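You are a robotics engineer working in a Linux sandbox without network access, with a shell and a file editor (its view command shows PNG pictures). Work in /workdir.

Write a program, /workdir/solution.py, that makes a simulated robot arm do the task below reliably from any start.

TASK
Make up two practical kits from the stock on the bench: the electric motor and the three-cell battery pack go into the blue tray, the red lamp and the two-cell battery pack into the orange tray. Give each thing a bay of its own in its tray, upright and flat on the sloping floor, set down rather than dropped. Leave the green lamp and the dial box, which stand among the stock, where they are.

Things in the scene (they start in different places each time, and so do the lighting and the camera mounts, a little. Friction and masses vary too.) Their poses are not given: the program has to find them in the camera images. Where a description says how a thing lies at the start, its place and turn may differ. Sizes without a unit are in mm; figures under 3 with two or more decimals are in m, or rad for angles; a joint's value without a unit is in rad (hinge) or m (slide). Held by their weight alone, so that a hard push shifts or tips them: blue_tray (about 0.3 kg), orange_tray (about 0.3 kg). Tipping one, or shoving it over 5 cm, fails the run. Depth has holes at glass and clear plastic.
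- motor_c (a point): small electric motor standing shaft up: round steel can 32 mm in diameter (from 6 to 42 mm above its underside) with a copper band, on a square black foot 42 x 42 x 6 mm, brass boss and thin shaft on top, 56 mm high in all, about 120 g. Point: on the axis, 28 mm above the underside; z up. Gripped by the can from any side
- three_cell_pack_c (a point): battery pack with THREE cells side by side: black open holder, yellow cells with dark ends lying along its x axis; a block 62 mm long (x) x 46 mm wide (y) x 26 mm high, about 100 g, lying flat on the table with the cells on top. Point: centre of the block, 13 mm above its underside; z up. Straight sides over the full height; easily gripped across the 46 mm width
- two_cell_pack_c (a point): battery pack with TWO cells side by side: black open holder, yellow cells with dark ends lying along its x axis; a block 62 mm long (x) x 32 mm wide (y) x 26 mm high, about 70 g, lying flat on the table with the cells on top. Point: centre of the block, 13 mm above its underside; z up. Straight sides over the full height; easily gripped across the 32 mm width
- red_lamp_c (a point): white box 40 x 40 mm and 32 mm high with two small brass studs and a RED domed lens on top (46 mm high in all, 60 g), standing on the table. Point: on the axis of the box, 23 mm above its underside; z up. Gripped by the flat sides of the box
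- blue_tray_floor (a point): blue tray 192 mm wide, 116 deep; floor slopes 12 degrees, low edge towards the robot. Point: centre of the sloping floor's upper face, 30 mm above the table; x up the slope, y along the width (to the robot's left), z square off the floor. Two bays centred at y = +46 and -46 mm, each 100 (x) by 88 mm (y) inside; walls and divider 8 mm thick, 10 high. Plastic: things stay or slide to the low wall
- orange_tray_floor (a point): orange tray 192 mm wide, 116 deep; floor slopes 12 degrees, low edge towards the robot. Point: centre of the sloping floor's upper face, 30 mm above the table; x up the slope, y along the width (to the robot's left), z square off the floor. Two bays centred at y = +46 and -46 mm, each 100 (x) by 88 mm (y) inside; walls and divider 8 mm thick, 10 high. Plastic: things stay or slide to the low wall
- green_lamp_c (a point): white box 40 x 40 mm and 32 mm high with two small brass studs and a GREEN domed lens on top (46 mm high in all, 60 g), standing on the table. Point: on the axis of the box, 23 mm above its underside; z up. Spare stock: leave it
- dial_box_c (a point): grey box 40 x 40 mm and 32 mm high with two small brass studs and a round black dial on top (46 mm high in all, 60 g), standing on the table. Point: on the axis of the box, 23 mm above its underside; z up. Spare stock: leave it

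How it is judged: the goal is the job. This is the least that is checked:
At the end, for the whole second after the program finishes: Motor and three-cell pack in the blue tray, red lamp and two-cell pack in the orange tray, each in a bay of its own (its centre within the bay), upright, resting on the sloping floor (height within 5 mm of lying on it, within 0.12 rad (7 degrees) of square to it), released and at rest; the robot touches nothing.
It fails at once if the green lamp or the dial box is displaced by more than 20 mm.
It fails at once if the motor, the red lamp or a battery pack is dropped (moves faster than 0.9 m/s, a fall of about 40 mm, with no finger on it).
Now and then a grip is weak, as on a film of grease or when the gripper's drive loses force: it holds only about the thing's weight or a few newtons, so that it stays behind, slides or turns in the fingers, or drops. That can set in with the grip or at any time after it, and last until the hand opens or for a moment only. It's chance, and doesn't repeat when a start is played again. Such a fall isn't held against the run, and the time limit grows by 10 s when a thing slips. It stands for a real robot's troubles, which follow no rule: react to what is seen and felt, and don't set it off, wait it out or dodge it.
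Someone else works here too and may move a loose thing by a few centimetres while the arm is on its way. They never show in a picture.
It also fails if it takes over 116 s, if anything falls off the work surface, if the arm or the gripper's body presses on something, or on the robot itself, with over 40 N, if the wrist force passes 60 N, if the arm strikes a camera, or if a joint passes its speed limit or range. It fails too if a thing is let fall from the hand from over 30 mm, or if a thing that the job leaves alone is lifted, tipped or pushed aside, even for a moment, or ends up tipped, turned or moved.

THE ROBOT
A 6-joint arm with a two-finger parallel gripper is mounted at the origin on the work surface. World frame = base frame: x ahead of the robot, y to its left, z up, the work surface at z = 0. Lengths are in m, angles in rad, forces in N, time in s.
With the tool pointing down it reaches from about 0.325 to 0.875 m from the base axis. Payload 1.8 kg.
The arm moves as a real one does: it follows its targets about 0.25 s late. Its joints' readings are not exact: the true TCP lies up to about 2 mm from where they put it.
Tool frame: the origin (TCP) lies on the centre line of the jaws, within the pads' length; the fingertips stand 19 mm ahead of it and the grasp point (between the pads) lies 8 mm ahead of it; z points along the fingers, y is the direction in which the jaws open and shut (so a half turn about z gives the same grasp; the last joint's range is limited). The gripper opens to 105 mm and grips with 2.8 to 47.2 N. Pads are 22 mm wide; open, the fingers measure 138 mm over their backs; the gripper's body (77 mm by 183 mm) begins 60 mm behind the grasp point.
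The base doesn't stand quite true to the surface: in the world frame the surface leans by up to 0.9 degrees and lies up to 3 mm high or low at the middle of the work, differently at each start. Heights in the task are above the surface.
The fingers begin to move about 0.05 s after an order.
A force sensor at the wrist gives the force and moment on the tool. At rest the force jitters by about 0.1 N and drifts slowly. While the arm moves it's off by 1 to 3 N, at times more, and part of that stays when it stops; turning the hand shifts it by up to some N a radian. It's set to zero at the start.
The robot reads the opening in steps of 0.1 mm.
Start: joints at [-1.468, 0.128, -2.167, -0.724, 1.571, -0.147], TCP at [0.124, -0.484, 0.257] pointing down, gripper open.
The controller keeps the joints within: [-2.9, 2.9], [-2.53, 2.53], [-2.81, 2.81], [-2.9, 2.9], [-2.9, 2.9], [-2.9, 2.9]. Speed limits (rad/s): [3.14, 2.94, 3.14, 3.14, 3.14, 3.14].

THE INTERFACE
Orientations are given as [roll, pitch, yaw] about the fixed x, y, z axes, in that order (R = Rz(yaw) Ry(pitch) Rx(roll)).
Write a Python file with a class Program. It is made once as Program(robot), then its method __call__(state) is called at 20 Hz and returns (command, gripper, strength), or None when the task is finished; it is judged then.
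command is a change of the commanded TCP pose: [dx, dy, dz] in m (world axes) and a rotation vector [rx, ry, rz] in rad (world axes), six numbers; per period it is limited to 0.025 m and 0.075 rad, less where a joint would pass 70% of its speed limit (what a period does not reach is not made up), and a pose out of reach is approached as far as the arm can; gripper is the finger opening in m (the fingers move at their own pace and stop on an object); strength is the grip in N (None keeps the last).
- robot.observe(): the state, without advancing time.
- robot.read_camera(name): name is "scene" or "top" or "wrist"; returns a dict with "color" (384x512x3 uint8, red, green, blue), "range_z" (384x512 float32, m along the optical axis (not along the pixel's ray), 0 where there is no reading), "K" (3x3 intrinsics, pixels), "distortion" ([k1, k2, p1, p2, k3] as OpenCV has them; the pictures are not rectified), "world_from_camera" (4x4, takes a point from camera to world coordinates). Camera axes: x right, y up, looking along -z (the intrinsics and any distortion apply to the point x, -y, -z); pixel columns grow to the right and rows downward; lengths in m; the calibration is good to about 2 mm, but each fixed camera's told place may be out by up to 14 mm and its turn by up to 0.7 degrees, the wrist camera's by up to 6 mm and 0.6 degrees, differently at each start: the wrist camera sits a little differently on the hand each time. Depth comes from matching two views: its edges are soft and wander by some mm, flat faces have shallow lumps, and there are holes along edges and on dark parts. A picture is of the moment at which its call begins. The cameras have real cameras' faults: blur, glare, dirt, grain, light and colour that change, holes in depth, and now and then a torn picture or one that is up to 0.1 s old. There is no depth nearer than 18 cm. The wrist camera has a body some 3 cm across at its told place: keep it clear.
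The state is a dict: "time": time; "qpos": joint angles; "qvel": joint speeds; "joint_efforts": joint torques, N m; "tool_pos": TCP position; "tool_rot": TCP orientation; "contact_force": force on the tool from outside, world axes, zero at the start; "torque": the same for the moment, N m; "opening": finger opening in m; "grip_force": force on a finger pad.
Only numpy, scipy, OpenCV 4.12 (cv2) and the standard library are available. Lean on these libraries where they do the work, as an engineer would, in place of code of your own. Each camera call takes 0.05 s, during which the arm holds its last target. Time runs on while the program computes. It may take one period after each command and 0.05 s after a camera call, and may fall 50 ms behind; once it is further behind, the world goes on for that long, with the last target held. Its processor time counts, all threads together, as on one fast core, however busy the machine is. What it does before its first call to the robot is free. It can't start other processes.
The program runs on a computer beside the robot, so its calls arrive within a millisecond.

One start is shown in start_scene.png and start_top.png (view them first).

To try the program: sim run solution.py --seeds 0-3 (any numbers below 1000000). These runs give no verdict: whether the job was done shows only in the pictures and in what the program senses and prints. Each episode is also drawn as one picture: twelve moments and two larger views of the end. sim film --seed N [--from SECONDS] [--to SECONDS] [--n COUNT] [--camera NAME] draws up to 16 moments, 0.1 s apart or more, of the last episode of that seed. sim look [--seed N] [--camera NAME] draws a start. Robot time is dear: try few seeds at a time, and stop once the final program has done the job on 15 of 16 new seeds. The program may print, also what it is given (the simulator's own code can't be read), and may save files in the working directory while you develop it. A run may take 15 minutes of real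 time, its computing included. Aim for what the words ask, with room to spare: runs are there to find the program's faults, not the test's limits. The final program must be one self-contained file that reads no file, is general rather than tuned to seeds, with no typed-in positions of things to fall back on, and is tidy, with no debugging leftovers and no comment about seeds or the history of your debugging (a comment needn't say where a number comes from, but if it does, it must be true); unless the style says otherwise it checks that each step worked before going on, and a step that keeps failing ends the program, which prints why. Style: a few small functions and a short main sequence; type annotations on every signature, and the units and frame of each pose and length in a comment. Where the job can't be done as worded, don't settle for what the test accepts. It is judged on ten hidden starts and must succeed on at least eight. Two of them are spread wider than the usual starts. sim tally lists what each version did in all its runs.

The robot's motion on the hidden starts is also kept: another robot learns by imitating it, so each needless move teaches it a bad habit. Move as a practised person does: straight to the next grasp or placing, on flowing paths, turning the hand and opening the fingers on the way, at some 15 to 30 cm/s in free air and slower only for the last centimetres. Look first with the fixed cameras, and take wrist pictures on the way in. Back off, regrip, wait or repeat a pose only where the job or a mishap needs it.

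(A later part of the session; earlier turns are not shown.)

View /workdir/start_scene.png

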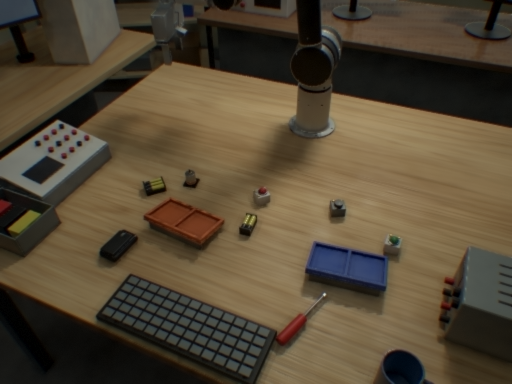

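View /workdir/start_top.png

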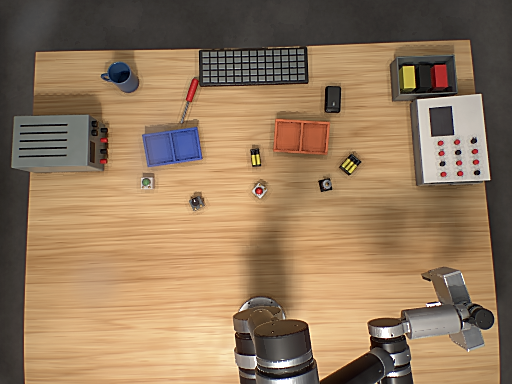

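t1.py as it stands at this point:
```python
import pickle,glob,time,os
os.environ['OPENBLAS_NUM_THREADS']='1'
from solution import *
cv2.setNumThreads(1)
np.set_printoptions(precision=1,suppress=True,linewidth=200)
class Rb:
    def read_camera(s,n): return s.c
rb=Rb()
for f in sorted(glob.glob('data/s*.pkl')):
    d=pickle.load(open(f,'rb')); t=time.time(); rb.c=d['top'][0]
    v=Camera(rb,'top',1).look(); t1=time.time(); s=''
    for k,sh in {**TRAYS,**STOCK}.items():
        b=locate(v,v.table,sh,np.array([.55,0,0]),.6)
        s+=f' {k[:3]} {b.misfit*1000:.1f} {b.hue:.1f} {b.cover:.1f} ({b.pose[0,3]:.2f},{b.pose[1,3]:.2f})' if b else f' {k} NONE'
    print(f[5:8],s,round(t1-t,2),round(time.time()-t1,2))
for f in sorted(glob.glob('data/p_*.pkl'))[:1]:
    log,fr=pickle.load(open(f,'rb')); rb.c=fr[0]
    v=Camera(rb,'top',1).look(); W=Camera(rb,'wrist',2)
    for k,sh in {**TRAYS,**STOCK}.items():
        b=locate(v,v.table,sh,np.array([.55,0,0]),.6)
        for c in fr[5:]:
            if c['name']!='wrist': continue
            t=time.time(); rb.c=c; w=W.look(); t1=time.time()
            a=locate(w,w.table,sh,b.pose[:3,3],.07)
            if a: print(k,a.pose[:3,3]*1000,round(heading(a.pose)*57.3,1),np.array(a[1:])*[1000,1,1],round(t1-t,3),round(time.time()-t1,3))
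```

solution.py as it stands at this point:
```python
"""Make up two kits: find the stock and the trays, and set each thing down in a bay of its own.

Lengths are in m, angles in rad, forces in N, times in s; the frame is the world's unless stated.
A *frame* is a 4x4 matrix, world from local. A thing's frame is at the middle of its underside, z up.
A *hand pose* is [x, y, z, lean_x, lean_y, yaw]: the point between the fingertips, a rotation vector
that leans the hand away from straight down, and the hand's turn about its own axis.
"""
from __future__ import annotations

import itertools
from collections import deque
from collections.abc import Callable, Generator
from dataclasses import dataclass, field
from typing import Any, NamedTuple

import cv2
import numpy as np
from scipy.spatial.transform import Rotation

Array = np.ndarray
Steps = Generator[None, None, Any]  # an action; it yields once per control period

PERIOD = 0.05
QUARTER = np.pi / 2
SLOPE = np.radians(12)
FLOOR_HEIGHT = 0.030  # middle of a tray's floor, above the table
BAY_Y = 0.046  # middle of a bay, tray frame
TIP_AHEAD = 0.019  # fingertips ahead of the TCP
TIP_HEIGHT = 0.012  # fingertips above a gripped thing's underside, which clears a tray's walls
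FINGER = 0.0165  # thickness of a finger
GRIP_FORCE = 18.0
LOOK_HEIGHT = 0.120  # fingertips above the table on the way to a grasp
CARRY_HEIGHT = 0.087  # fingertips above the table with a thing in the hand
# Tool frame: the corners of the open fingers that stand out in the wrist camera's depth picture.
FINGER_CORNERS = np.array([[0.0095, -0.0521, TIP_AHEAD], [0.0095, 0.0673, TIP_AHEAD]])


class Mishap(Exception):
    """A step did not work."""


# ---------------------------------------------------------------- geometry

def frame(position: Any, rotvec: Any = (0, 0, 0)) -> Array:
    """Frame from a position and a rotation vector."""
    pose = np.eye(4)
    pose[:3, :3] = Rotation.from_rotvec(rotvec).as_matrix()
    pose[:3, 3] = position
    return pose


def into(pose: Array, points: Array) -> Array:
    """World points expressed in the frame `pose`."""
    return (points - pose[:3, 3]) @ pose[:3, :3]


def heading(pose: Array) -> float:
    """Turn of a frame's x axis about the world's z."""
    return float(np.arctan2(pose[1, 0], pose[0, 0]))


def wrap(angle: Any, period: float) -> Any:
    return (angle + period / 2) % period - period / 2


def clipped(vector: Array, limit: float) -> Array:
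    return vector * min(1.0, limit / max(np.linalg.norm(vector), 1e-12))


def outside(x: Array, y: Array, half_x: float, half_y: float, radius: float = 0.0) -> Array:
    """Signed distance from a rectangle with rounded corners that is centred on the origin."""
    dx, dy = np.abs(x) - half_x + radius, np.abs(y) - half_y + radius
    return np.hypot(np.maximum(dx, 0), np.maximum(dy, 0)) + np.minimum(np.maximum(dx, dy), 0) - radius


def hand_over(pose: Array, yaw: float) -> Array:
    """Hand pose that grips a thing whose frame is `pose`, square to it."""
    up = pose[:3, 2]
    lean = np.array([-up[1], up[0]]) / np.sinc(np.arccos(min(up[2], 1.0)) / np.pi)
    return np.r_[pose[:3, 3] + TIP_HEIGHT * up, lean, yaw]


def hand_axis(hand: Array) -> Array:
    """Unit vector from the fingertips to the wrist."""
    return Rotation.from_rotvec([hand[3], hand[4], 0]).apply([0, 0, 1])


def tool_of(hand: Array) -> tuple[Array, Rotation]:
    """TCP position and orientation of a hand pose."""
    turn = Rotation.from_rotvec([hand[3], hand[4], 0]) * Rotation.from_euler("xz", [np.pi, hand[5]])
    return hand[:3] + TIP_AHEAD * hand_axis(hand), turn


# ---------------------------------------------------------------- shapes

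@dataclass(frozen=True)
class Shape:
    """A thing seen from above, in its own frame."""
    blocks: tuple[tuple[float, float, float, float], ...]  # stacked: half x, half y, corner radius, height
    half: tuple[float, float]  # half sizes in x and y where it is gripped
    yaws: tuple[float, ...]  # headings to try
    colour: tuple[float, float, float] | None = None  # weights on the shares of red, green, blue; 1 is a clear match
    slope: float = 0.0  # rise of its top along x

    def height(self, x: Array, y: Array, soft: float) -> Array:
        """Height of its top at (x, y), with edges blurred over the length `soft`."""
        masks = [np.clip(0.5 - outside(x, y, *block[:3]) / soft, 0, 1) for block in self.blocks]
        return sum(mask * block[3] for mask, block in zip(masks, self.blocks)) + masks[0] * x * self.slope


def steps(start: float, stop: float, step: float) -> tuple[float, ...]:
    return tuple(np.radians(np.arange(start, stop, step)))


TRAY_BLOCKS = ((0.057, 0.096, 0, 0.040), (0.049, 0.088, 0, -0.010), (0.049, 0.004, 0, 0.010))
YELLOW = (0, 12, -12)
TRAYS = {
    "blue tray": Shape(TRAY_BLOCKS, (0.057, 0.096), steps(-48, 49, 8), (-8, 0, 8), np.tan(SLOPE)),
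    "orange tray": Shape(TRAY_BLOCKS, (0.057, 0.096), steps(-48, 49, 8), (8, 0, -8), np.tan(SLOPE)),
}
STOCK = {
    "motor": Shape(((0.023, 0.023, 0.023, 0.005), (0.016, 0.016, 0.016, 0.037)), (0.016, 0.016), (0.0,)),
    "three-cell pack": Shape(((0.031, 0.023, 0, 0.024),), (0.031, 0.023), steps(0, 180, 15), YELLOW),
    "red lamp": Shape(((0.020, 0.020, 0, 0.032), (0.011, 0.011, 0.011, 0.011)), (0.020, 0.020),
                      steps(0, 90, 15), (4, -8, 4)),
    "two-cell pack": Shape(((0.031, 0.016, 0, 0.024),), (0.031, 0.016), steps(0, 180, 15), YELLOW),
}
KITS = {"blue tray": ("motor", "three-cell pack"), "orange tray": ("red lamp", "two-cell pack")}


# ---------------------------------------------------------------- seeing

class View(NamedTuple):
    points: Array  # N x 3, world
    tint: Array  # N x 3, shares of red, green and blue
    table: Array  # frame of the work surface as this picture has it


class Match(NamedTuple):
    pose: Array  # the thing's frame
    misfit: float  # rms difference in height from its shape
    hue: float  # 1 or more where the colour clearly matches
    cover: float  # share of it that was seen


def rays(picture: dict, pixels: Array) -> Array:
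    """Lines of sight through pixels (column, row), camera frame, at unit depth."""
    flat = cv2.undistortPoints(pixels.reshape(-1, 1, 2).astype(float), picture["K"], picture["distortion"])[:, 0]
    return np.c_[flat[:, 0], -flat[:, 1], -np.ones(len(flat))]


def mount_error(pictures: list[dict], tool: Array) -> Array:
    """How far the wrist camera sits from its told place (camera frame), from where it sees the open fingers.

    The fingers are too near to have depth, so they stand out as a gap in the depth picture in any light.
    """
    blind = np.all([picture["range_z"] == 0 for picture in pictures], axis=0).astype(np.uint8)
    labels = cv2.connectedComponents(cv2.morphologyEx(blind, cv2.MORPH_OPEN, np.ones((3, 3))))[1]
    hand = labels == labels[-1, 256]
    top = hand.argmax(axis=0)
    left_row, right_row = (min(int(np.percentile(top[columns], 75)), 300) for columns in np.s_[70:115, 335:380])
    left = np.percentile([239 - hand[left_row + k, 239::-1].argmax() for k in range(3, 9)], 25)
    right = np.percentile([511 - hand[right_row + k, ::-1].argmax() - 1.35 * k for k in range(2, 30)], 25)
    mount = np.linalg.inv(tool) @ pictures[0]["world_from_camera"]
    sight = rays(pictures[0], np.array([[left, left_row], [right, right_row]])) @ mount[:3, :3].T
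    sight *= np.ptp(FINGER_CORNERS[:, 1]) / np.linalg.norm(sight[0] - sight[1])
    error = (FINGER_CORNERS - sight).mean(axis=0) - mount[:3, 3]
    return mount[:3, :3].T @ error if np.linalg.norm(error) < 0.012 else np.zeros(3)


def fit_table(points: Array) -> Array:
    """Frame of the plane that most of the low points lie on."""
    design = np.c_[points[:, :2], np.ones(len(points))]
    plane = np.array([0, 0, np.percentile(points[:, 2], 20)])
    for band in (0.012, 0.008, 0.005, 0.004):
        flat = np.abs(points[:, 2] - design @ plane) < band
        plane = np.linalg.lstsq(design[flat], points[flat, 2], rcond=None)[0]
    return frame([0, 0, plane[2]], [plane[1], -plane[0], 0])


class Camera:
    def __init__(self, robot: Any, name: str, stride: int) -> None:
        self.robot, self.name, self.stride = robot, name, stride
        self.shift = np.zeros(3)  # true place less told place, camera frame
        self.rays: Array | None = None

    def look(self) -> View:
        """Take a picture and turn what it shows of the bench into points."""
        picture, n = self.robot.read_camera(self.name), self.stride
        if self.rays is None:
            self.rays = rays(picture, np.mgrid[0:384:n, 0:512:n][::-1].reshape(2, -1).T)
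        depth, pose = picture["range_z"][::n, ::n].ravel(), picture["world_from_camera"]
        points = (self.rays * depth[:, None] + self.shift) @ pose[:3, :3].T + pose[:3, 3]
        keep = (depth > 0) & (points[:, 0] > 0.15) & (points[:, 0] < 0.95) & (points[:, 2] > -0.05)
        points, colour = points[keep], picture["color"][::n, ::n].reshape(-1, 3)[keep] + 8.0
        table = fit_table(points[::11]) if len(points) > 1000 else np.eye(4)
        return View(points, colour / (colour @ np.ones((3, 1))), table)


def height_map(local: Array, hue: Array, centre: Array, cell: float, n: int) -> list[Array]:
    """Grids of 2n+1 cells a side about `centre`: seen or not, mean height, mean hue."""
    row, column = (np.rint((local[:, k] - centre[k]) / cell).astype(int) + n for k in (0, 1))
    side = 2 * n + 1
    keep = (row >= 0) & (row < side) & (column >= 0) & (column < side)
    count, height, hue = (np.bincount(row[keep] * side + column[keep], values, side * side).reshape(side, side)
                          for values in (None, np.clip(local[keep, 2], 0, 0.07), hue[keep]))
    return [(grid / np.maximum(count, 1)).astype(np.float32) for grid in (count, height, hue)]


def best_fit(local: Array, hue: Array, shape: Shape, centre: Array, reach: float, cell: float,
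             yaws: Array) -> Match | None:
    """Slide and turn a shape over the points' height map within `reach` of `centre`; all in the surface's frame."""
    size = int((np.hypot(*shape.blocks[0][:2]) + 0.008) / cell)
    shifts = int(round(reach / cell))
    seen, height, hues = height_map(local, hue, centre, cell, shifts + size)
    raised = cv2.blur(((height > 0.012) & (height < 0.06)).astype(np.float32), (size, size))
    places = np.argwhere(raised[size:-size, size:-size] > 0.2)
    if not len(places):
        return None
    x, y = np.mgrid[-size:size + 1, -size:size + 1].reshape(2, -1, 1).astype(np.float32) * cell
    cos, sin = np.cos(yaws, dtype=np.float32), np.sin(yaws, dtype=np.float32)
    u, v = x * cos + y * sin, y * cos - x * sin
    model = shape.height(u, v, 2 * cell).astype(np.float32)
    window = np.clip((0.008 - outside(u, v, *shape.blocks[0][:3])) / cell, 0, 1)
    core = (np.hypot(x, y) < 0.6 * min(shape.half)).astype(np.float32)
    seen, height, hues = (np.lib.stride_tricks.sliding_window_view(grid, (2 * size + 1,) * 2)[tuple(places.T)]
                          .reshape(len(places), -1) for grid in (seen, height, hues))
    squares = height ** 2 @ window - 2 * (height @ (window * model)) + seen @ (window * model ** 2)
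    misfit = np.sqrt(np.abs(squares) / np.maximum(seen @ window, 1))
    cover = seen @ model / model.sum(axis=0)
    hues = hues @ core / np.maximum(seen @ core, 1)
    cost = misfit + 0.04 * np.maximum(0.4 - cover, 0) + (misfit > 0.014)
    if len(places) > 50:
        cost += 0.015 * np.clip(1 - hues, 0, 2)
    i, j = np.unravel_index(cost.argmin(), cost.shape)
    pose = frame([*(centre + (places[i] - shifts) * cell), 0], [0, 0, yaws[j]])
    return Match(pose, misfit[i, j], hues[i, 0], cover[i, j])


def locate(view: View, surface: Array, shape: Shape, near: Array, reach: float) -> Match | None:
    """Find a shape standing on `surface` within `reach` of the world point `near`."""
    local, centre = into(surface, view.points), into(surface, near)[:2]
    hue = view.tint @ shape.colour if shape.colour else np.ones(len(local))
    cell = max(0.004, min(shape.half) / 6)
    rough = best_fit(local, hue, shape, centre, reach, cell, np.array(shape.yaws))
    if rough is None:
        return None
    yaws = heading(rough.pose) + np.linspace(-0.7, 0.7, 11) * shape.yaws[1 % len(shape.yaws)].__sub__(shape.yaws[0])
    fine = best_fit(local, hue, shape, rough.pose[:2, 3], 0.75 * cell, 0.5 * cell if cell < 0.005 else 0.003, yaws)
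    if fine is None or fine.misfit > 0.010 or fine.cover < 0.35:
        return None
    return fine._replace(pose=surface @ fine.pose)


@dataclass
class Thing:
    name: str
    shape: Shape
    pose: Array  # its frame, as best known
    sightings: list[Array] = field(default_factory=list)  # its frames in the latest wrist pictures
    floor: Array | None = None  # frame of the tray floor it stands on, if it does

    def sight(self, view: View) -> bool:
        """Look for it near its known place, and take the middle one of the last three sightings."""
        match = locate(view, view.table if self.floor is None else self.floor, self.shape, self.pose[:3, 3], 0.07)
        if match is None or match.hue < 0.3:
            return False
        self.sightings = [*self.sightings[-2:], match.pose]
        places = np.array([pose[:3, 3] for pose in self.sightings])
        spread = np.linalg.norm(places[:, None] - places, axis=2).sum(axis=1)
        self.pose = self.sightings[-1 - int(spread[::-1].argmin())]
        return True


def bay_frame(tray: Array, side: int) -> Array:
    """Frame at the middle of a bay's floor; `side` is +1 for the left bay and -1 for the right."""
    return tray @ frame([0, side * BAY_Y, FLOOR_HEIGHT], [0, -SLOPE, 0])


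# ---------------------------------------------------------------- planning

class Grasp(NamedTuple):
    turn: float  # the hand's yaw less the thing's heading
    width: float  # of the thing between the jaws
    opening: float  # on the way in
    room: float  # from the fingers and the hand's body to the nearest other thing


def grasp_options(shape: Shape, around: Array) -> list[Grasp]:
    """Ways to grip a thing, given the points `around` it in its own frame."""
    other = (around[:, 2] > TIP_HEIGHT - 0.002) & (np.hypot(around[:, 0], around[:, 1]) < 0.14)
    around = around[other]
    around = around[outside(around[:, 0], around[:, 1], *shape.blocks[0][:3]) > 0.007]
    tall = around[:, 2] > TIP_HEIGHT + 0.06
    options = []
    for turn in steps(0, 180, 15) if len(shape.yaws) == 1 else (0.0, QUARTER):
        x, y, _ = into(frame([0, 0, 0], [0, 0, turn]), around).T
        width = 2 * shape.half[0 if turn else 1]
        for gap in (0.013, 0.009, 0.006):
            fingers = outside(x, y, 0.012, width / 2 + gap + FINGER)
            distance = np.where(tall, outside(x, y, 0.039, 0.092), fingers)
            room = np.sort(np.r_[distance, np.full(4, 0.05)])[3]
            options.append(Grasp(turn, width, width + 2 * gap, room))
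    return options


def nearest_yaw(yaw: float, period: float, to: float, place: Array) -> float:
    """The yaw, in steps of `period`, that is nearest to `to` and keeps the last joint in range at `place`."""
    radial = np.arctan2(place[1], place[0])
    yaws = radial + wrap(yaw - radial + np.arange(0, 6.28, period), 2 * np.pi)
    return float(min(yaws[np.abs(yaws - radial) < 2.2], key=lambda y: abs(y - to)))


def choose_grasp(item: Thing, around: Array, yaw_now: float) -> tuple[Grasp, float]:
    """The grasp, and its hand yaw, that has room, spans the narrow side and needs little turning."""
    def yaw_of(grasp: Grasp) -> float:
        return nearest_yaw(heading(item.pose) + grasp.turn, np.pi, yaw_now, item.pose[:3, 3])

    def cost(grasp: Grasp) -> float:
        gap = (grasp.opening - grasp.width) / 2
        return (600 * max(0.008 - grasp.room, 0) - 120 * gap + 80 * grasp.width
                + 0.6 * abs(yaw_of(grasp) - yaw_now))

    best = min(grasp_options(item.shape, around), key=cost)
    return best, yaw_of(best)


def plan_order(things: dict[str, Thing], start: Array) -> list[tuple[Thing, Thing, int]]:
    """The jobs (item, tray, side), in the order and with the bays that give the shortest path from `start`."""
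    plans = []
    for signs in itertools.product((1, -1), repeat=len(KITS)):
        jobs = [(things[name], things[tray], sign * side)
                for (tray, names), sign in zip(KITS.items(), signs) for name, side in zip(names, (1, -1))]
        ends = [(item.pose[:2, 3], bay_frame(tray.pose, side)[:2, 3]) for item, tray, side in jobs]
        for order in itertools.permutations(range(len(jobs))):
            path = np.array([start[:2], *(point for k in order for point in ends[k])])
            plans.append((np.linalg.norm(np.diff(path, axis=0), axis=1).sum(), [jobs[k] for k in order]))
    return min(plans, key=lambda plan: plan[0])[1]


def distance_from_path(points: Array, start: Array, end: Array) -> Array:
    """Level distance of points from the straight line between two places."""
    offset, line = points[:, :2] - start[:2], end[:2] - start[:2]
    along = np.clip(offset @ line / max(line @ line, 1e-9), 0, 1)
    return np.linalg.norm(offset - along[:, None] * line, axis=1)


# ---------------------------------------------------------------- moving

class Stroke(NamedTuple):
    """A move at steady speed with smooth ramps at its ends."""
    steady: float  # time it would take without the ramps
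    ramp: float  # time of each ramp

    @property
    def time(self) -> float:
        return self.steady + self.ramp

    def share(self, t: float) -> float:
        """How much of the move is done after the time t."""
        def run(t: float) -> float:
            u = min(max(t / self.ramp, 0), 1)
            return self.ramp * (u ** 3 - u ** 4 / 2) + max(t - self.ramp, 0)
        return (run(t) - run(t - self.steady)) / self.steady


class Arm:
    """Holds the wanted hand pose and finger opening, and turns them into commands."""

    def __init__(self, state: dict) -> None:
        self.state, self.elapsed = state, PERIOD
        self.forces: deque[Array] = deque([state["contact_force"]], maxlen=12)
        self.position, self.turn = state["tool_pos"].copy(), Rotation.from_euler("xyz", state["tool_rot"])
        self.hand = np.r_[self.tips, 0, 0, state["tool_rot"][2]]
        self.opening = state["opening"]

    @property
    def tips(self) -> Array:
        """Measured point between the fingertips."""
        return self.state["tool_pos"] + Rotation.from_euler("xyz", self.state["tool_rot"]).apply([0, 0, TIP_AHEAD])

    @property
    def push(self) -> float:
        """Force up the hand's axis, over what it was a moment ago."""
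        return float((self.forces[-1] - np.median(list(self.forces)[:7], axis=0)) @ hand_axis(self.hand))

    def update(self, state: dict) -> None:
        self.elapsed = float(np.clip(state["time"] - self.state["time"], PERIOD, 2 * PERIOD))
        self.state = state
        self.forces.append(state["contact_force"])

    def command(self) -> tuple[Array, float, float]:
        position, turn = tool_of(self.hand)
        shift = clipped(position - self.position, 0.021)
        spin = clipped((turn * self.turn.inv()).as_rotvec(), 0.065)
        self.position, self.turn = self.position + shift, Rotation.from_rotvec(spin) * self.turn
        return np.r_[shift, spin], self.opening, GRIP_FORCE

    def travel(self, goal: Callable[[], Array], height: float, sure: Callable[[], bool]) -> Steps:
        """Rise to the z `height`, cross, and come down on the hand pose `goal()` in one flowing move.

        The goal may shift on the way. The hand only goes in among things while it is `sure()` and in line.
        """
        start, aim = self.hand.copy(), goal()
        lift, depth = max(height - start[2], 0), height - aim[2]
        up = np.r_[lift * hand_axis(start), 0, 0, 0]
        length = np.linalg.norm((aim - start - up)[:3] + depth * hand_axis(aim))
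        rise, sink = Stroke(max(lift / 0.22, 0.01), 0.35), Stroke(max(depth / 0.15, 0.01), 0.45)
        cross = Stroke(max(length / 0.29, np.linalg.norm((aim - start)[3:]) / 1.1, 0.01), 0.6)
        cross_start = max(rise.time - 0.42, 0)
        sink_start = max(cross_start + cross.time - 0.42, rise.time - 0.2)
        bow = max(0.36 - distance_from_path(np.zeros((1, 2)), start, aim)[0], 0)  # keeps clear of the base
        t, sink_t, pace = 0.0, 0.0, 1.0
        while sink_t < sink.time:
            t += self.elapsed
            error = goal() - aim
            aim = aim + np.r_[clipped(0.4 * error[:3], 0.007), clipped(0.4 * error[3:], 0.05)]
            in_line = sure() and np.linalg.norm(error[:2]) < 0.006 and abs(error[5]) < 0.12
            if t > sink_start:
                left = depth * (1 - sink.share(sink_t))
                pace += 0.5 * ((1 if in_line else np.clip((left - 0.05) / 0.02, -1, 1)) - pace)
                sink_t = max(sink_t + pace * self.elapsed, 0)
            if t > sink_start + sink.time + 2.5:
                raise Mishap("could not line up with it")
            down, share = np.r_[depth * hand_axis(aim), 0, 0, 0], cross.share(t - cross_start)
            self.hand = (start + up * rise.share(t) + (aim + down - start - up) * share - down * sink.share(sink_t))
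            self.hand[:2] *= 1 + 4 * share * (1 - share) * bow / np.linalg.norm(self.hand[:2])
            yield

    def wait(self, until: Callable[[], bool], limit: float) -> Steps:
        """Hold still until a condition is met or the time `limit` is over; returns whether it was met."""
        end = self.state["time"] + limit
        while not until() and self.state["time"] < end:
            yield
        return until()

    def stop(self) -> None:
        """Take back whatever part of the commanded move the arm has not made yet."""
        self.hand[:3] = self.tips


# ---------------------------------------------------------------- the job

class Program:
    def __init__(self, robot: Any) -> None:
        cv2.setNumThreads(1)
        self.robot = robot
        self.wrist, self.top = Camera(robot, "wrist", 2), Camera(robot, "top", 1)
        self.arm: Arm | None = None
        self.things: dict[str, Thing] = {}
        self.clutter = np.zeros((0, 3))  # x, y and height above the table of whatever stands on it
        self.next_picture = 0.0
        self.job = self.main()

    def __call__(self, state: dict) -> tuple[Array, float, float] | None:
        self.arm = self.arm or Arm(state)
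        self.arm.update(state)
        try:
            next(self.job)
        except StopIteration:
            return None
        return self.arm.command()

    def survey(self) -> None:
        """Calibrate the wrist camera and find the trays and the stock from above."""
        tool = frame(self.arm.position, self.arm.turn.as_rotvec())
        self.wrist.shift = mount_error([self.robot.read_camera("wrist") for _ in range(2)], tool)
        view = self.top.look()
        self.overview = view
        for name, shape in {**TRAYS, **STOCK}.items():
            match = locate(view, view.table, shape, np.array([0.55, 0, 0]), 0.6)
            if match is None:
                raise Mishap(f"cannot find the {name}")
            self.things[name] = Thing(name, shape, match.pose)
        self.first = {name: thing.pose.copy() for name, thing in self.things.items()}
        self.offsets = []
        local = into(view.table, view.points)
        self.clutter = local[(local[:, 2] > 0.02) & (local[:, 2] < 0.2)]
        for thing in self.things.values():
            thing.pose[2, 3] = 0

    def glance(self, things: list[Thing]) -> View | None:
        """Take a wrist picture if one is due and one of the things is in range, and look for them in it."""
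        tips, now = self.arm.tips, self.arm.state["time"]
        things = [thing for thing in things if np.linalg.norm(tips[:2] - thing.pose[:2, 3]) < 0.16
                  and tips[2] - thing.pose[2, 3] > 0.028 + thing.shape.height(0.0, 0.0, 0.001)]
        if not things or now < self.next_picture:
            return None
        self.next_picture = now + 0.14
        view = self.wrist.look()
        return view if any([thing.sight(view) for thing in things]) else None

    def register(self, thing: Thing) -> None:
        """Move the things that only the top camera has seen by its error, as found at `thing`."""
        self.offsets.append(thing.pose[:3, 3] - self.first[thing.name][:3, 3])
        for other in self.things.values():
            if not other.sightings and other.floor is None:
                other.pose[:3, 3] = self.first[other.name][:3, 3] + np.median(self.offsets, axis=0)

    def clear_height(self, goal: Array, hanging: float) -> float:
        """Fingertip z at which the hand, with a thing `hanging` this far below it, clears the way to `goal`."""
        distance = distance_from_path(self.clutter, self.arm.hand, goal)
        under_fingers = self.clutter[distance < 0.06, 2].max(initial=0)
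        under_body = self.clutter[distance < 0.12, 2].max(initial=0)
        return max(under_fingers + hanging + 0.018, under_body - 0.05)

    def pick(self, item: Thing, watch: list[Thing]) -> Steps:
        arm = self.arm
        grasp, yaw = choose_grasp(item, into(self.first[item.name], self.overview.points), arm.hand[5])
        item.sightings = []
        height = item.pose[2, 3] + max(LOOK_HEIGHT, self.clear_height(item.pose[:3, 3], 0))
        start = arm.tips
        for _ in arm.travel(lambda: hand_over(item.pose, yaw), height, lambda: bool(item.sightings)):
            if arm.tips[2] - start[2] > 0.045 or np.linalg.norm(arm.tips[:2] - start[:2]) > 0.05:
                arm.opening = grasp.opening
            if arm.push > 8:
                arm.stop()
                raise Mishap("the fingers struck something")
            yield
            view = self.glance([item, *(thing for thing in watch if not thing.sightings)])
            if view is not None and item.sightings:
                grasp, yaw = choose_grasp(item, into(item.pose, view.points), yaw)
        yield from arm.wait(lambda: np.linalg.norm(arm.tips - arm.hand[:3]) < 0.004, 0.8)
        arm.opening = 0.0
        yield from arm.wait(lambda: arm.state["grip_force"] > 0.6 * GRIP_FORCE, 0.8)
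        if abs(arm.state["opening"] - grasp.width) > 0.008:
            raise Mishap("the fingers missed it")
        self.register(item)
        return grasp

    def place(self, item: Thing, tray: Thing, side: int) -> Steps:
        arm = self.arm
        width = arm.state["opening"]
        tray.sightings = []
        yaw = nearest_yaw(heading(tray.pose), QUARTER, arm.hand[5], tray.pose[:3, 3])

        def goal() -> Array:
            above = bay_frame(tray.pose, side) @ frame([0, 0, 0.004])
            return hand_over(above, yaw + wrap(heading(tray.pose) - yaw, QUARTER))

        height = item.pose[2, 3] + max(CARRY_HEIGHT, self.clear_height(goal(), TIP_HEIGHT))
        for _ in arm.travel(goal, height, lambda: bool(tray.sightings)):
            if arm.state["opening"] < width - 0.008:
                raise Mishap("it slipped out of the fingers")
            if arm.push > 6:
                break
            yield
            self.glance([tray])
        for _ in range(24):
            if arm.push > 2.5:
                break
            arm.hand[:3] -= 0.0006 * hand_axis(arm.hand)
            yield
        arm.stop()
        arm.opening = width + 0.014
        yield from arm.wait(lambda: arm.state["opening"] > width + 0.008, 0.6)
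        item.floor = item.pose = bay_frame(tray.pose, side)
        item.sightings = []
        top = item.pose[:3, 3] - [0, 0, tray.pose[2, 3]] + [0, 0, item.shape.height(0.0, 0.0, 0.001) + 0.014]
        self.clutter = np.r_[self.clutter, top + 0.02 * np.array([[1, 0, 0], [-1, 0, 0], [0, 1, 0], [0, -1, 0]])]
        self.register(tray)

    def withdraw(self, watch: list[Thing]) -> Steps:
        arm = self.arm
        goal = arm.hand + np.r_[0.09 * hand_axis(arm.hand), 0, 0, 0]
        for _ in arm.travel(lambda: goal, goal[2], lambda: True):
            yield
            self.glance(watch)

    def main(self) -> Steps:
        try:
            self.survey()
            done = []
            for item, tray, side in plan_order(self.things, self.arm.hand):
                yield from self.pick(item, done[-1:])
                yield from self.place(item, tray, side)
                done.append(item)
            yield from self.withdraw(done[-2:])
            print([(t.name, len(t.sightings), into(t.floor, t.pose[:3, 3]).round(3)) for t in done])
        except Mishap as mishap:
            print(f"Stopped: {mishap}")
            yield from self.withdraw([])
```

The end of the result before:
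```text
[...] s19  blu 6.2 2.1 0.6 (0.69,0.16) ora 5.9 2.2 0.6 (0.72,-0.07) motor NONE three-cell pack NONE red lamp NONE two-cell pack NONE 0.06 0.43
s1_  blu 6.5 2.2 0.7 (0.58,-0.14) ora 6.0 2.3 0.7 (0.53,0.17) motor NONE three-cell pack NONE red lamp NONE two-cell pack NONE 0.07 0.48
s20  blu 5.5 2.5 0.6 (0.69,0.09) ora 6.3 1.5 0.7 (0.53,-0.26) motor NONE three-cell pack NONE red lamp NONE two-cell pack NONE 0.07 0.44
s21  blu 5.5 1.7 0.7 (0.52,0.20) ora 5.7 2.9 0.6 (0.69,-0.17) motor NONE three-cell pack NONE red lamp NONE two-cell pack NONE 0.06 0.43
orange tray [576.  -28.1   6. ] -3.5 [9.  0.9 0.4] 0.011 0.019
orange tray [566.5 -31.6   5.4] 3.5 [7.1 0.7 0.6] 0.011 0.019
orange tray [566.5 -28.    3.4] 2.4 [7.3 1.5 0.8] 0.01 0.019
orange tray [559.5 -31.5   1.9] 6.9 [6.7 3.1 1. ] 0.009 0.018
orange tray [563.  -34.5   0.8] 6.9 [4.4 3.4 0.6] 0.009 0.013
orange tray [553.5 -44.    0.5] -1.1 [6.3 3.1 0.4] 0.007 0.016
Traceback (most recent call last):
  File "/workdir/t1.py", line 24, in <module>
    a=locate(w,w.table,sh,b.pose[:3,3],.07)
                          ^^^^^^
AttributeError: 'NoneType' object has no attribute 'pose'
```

```bash
cd /workdir; python3 - <<'E'
s=open('solution.py').read()
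a=s.index("def locate("); b=s.index("@dataclass\nclass Thing")
s=s[:a]+'''def locate(view: View, surface: Array, shape: Shape, near: Array, reach: float) -> Match | None:
    """Find a shape standing on `surface` within `reach` of the world point `near`: roughly first, then finely."""
    local, centre = into(surface, view.points), into(surface, near)[:2]
    close = (np.abs(local[:, 0] - centre[0]) < reach + 0.13) & (np.abs(local[:, 1] - centre[1]) < reach + 0.13)
    local, hue = local[close], view.tint[close] @ shape.colour if shape.colour else np.ones(close.sum())
    rough = max(0.005, min(shape.half) / 7)
    match = best_fit(local, hue, shape, centre, reach, rough, np.array(shape.yaws), 0.015)
    for cell, spread in ((max(view.grain, 0.6 * rough), 0.2), (max(view.grain, 0.4 * rough), 0.05)):
        if match is not None:
            yaws = heading(match.pose) + spread * np.linspace(-1, 1, min(7, len(shape.yaws)))
            match = best_fit(local, hue, shape, match.pose[:2, 3], 2 * cell, cell, yaws, 0.0)
    if match is None or match.misfit > 0.010 or match.cover < 0.4:
        return None
    return match._replace(pose=surface @ match.pose)


'''+s[b:]
s=s.replace("             yaws: Array) -> Match","             yaws: Array, hue_weight: float) -> Match")
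s=s.replace('''    cost = misfit + 0.04 * np.maximum(0.4 - cover, 0) + (misfit > 0.014)
    if len(places) > 50:
        cost += 0.015 * np.clip(1 - hues, 0, 2)
''','''    cost = misfit + hue_weight * np.clip(1 - hues, 0, 2) + (misfit > 0.014) + (cover < 0.25)
''')
s=s.replace('''    raised = cv2.blur(((height > 0.012) & (height < 0.06)).astype(np.float32), (size, size))
    places = np.argwhere(raised[size:-size, size:-size] > 0.2)
''','''    raised = cv2.blur(((height > 0.012) & (height < 0.06)) - 0.4 * seen, (size, size))
    places = np.argwhere(raised[size:-size, size:-size] > 0.01)
''')
s=s.replace("    table: Array  # frame of the work surface as this picture has it\n","    table: Array  # frame of the work surface as this picture has it\n    grain: float  # usual spacing of the points\n")
s=s.replace("stride: int) -> None:\n        self.robot, self.name, self.stride = robot, name, stride","stride: int, grain: float) -> None:\n        self.robot, self.name, self.stride, self.grain = robot, name, stride, grain")
s=s.replace("np.ones((3, 1))), table)","np.ones((3, 1))), table, self.grain)")
s=s.replace('"wrist", 2)','"wrist", 2, 0.002)').replace('"top", 1)','"top", 1, 0.004)')
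open('solution.py','w').write(s)
E
sed -i "s/'top',1)/'top',1,.004)/;s/'wrist',2)/'wrist',2,.002)/;s/'data\/p_\*.pkl'))\[:1\]/'data\/p_*.pkl'))/" t1.py; python3 t1.py
```

```text
s02  blu 5.9 1.3 0.9 (0.53,0.29) ora 5.8 3.1 0.9 (0.68,-0.22) mot 6.0 1.0 0.9 (0.49,-0.17) thr 5.3 2.6 0.8 (0.48,-0.49) red 6.2 1.3 1.0 (0.52,-0.04) two 5.5 2.4 0.9 (0.53,0.12) 0.11 0.44
s03  blu 5.5 2.1 0.9 (0.57,0.22) ora 5.8 2.3 0.9 (0.58,-0.21) mot 5.9 1.0 0.9 (0.39,-0.22) thr 5.4 2.3 0.9 (0.58,-0.01) red 5.6 1.7 0.9 (0.55,-0.36) two 5.2 2.3 1.0 (0.41,-0.08) 0.07 0.39
s04  blu 5.8 2.2 0.9 (0.64,-0.30) ora 5.9 3.1 0.9 (0.67,0.25) mot 7.0 1.0 0.9 (0.50,0.30) thr 5.5 2.4 1.0 (0.48,-0.02) red 5.5 1.9 0.9 (0.40,0.35) two 5.4 2.9 1.0 (0.51,0.15) 0.06 0.36
s05  blu 5.7 2.0 0.9 (0.64,0.25) ora 5.9 3.1 0.9 (0.66,-0.13) mot 5.6 1.0 0.9 (0.58,0.10) thr 4.3 2.8 0.9 (0.47,-0.18) red 6.0 1.7 0.9 (0.44,-0.41) two 5.2 2.7 0.8 (0.41,-0.33) 0.07 0.38
s06  blu 5.9 2.3 0.9 (0.65,-0.05) ora 5.3 2.9 0.9 (0.60,0.25) mot 6.4 1.0 0.8 (0.49,-0.42) thr 4.5 2.6 0.9 (0.44,0.23) red 5.1 1.6 1.0 (0.52,-0.17) two 4.8 2.9 0.9 (0.51,0.06) 0.06 0.31
s07  blu 5.3 2.1 0.9 (0.70,-0.10) ora 5.8 2.8 0.9 (0.61,0.18) mot 5.2 1.0 0.9 (0.44,0.18) thr 5.0 2.7 0.8 (0.50,-0.39) red 5.7 1.8 0.9 (0.55,-0.21) two 4.7 2.9 0.9 (0.42,0.32) 0.06 0.37
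s08  blu 5.9 1.8 0.9 (0.59,-0.09) ora 5.9 1.7 0.9 (0.68,0.13) mot 6.5 1.0 0.8 (0.55,-0.30) thr 4.1 2.0 0.9 (0.37,0.27) red 7.4 1.3 0.8 (0.58,0.28) two 5.0 2.0 0.9 (0.48,-0.42) 0.07 0.33
s09  blu 5.5 1.9 0.9 (0.60,-0.18) ora 5.9 3.2 0.9 (0.68,0.22) mot 6.1 1.0 0.9 (0.37,-0.23) thr 4.9 2.9 0.9 (0.49,-0.07) red 6.1 1.9 0.9 (0.35,0.31) two 4.9 2.6 1.0 (0.43,0.05) 0.06 0.33
s0_  blu 5.5 1.7 0.9 (0.62,0.28) ora 5.5 2.6 0.9 (0.57,-0.03) mot 4.8 1.0 0.8 (0.46,-0.25) thr 4.7 2.7 0.9 (0.42,0.39) red 6.9 1.9 0.9 (0.61,-0.28) two 4.7 2.0 0.9 (0.50,0.18) 0.05 0.37
s10  blu 5.5 2.1 0.9 (0.68,-0.20) ora 5.6 2.5 0.9 (0.67,0.24) mot 7.1 1.0 0.8 (0.53,-0.43) thr 5.0 2.2 0.9 (0.51,0.17) red 6.5 1.8 1.0 (0.43,-0.01) two 5.3 2.8 0.9 (0.38,0.27) 0.07 0.37
s11  blu 6.0 1.0 0.9 (0.68,-0.17) ora 6.3 1.0 0.8 (0.56,0.06) mot 7.1 1.0 1.0 (0.48,-0.12) thr 5.0 1.7 0.9 (0.40,0.30) red lamp NONE two 5.3 1.8 0.7 (0.54,0.37) 0.07 0.35
s12  blu 6.0 2.5 0.9 (0.55,0.19) ora 6.1 2.5 0.9 (0.64,-0.22) mot 7.8 1.0 1.0 (0.49,-0.04) thr 4.8 2.8 0.9 (0.42,0.19) red 6.9 1.6 0.8 (0.49,-0.32) two 5.2 3.0 0.9 (0.36,0.36) 0.06 0.3
s13  blu 5.9 1.7 0.9 (0.52,0.26) ora 5.6 2.6 0.9 (0.70,-0.06) mot 5.4 1.0 0.8 (0.37,-0.33) thr 4.7 1.6 1.0 (0.38,0.33) red 7.5 1.3 0.9 (0.55,0.07) two 6.1 1.6 0.9 (0.52,0.48) 0.06 0.38
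s14  blu 5.9 2.3 0.9 (0.65,-0.05) ora 5.8 2.8 0.9 (0.66,0.22) mot 5.7 1.0 0.9 (0.36,0.24) thr 5.2 2.7 0.9 (0.53,0.39) red 5.0 1.7 0.9 (0.49,-0.17) two 4.9 2.5 1.0 (0.43,0.04) 0.07 0.37
s15  blu 5.5 2.4 0.9 (0.58,0.21) ora 6.0 2.4 1.0 (0.59,-0.08) mot 5.6 1.0 1.0 (0.48,0.05) thr 5.9 1.9 0.9 (0.53,-0.29) red 7.2 1.5 0.9 (0.38,0.23) two 4.8 2.5 0.9 (0.42,0.36) 0.05 0.31
s16  blu 5.5 2.3 0.9 (0.57,0.11) ora 6.1 2.0 0.9 (0.59,-0.29) mot 5.5 1.0 0.9 (0.44,0.26) thr 4.4 2.7 1.0 (0.45,-0.03) red 6.3 1.6 0.9 (0.33,0.39) two 5.1 2.7 1.0 (0.42,-0.14) 0.07 0.29
s17  blu 5.4 2.0 0.9 (0.64,0.12) ora 6.1 2.8 0.9 (0.67,-0.12) mot 6.1 1.0 0.9 (0.44,0.30) thr 5.1 2.3 1.0 (0.36,-0.22) red 7.1 1.7 1.0 (0.39,0.15) two 4.7 2.7 0.9 (0.37,-0.32) 0.07 0.33
s18  blu 5.5 2.3 0.9 (0.58,0.14) ora 6.0 2.7 0.9 (0.68,-0.10) mot 4.4 1.0 1.0 (0.48,0.01) thr 4.4 2.4 0.9 (0.55,-0.16) red 7.9 1.5 0.9 (0.39,-0.26) two 4.8 2.5 0.9 (0.40,0.23) 0.05 0.32
s19  blu 5.9 2.1 0.9 (0.69,0.16) ora 5.4 2.2 0.9 (0.72,-0.07) mot 5.4 1.0 0.9 (0.57,-0.14) thr 5.6 2.1 0.9 (0.55,0.30) red 5.2 1.2 1.0 (0.43,0.07) two 5.1 2.2 0.9 (0.52,-0.33) 0.06 0.35
s1_  blu 5.8 2.2 0.9 (0.59,-0.13) ora 5.9 2.3 0.9 (0.53,0.17) mot 5.9 1.0 0.8 (0.50,0.39) thr 4.7 2.8 0.9 (0.38,0.21) red 4.7 1.7 0.9 (0.42,-0.15) two 4.8 2.9 0.9 (0.49,0.01) 0.06 0.31
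s20  blu 6.1 2.5 0.9 (0.69,0.09) ora 5.6 1.5 0.9 (0.53,-0.26) mot 5.8 1.0 0.9 (0.58,-0.06) thr 5.4 2.6 0.9 (0.39,0.24) red 7.0 1.6 0.9 (0.47,0.17) two 4.4 2.1 0.9 (0.51,-0.43) 0.05 0.29
s21  blu 5.6 1.7 1.0 (0.52,0.20) ora 5.5 2.9 0.9 (0.69,-0.17) mot 6.9 1.0 0.8 (0.55,-0.28) thr 4.9 2.0 1.0 (0.51,0.03) red 5.0 1.8 0.9 (0.39,0.20) two 4.5 2.3 0.9 (0.58,0.44) 0.05 0.28
orange tray [566.3 -29.4   6. ] 2.5 [7.1 0.7 0.4] 0.01 0.019
orange tray [561.4 -32.6   5.3] 7.6 [4.1 0.7 0.6] 0.007 0.015
orange tray [561.4 -16.3   3.7] 6.1 [7.  1.3 0.8] 0.007 0.018
orange tray [563.  -32.6   1.9] 8.0 [4.4 3.1 0.9] 0.007 0.018
orange tray [561.4 -35.8   0.8] 5.1 [4.8 3.4 0.6] 0.006 0.021
motor [ 451.  -245.1    4.3] -14.3 [3.5 1.  0.7] 0.006 0.005
motor [ 451.  -247.     2.6] -14.3 [3.1 1.  0.8] 0.006 0.006
motor [ 450.  -248.     1.3] -14.3 [4.1 1.  0.8] 0.006 0.007
motor [ 450.  -247.     0.7] -14.3 [4.2 1.  0.8] 0.007 0.007
motor [ 452.  -245.     0.3] -14.3 [3.9 1.  0.9] 0.007 0.007
motor [ 452.  -245.     0.2] -14.3 [4.1 1.  0.9] 0.006 0.006
motor [ 450.  -246.    -0.3] -14.3 [4.8 1.  0.8] 0.006 0.006
red lamp [ 602.  -282.     0.4] 21.3 [4.3 1.4 0.6] 0.009 0.01
red lamp [ 602.  -279.     0.9] 21.3 [4.7 1.4 0.9] 0.008 0.007
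red lamp [ 604.  -279.     0.8] 22.5 [4.4 1.2 0.8] 0.006 0.007
two-cell pack [482.  182.    6.5] 23.3 [3.3 1.6 0.8] 0.007 0.008
two-cell pack [483.  181.    5.5] 23.3 [3.2 2.  0.9] 0.007 0.009
two-cell pack [483.  181.    5.1] 23.6 [2.5 2.  0.9] 0.006 0.008
blue tray [ 597.2 -143.3   -0.2] 4.8 [2.4 4.5 0.7] 0.006 0.014
blue tray [ 597.2 -146.5   -0.6] 4.8 [3.5 4.  0.9] 0.006 0.015
blue tray [ 602.1 -146.6   -0.7] 4.8 [2.9 4.3 0.6] 0.006 0.015
blue tray [ 600.4 -146.5   -0.8] 4.8 [2.7 4.2 0.8] 0.006 0.015
blue tray [ 600.4 -144.9   -1.2] 5.1 [3.3 4.4 0.8] 0.006 0.022
blue tray [ 597.2 -144.9   -1.9] 5.1 [3.8 5.1 0.5] 0.007 0.016
orange tray [541.1 154.7  -0.2] -6.1 [4.3 3.7 0.7] 0.006 0.016
orange tray [541.1 171.   -0.7] -5.1 [7.2 3.4 0.9] 0.006 0.016
orange tray [541.1 153.1  -1. ] -5.1 [5.4 5.1 0.9] 0.007 0.017
red lamp [ 435.  -170.     3.1] 75.6 [4.5 2.5 0.5] 0.006 0.006
red lamp [ 435.  -168.     2.2] 74.4 [4.7 2.4 0.7] 0.006 0.007
red lamp [ 434.  -168.     1.6] 75.6 [4.5 2.2 0.8] 0.006 0.008
red lamp [ 433.  -170.     1.3] 75.6 [4.2 2.3 0.8] 0.006 0.008
red lamp [ 435.  -170.     0.5] 76.7 [4.2 2.4 0.9] 0.006 0.01
red lamp [ 434.  -170.     0.1] 75.6 [4.6 2.4 0.8] 0.01 0.01
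two-cell pack [502.   -1.    1.7] 120.0 [3.1 3.5 0.7] 0.006 0.009
two-cell pack [502.   -1.    1.3] 120.0 [3.  3.4 0.7] 0.008 0.01
two-cell pack [504.   -3.    0.1] 120.0 [2.1 3.6 0.6] 0.006 0.008
two-cell pack [502.   -3.   -0.4] 119.1 [2.9 4.1 0.9] 0.006 0.011
two-cell pack [500.   -5.   -0.9] 119.0 [3.4 4.3 0.7] 0.01 0.01
two-cell pack [500.   -5.   -0.9] 121.0 [2.7 4.3 0.7] 0.007 0.009
```

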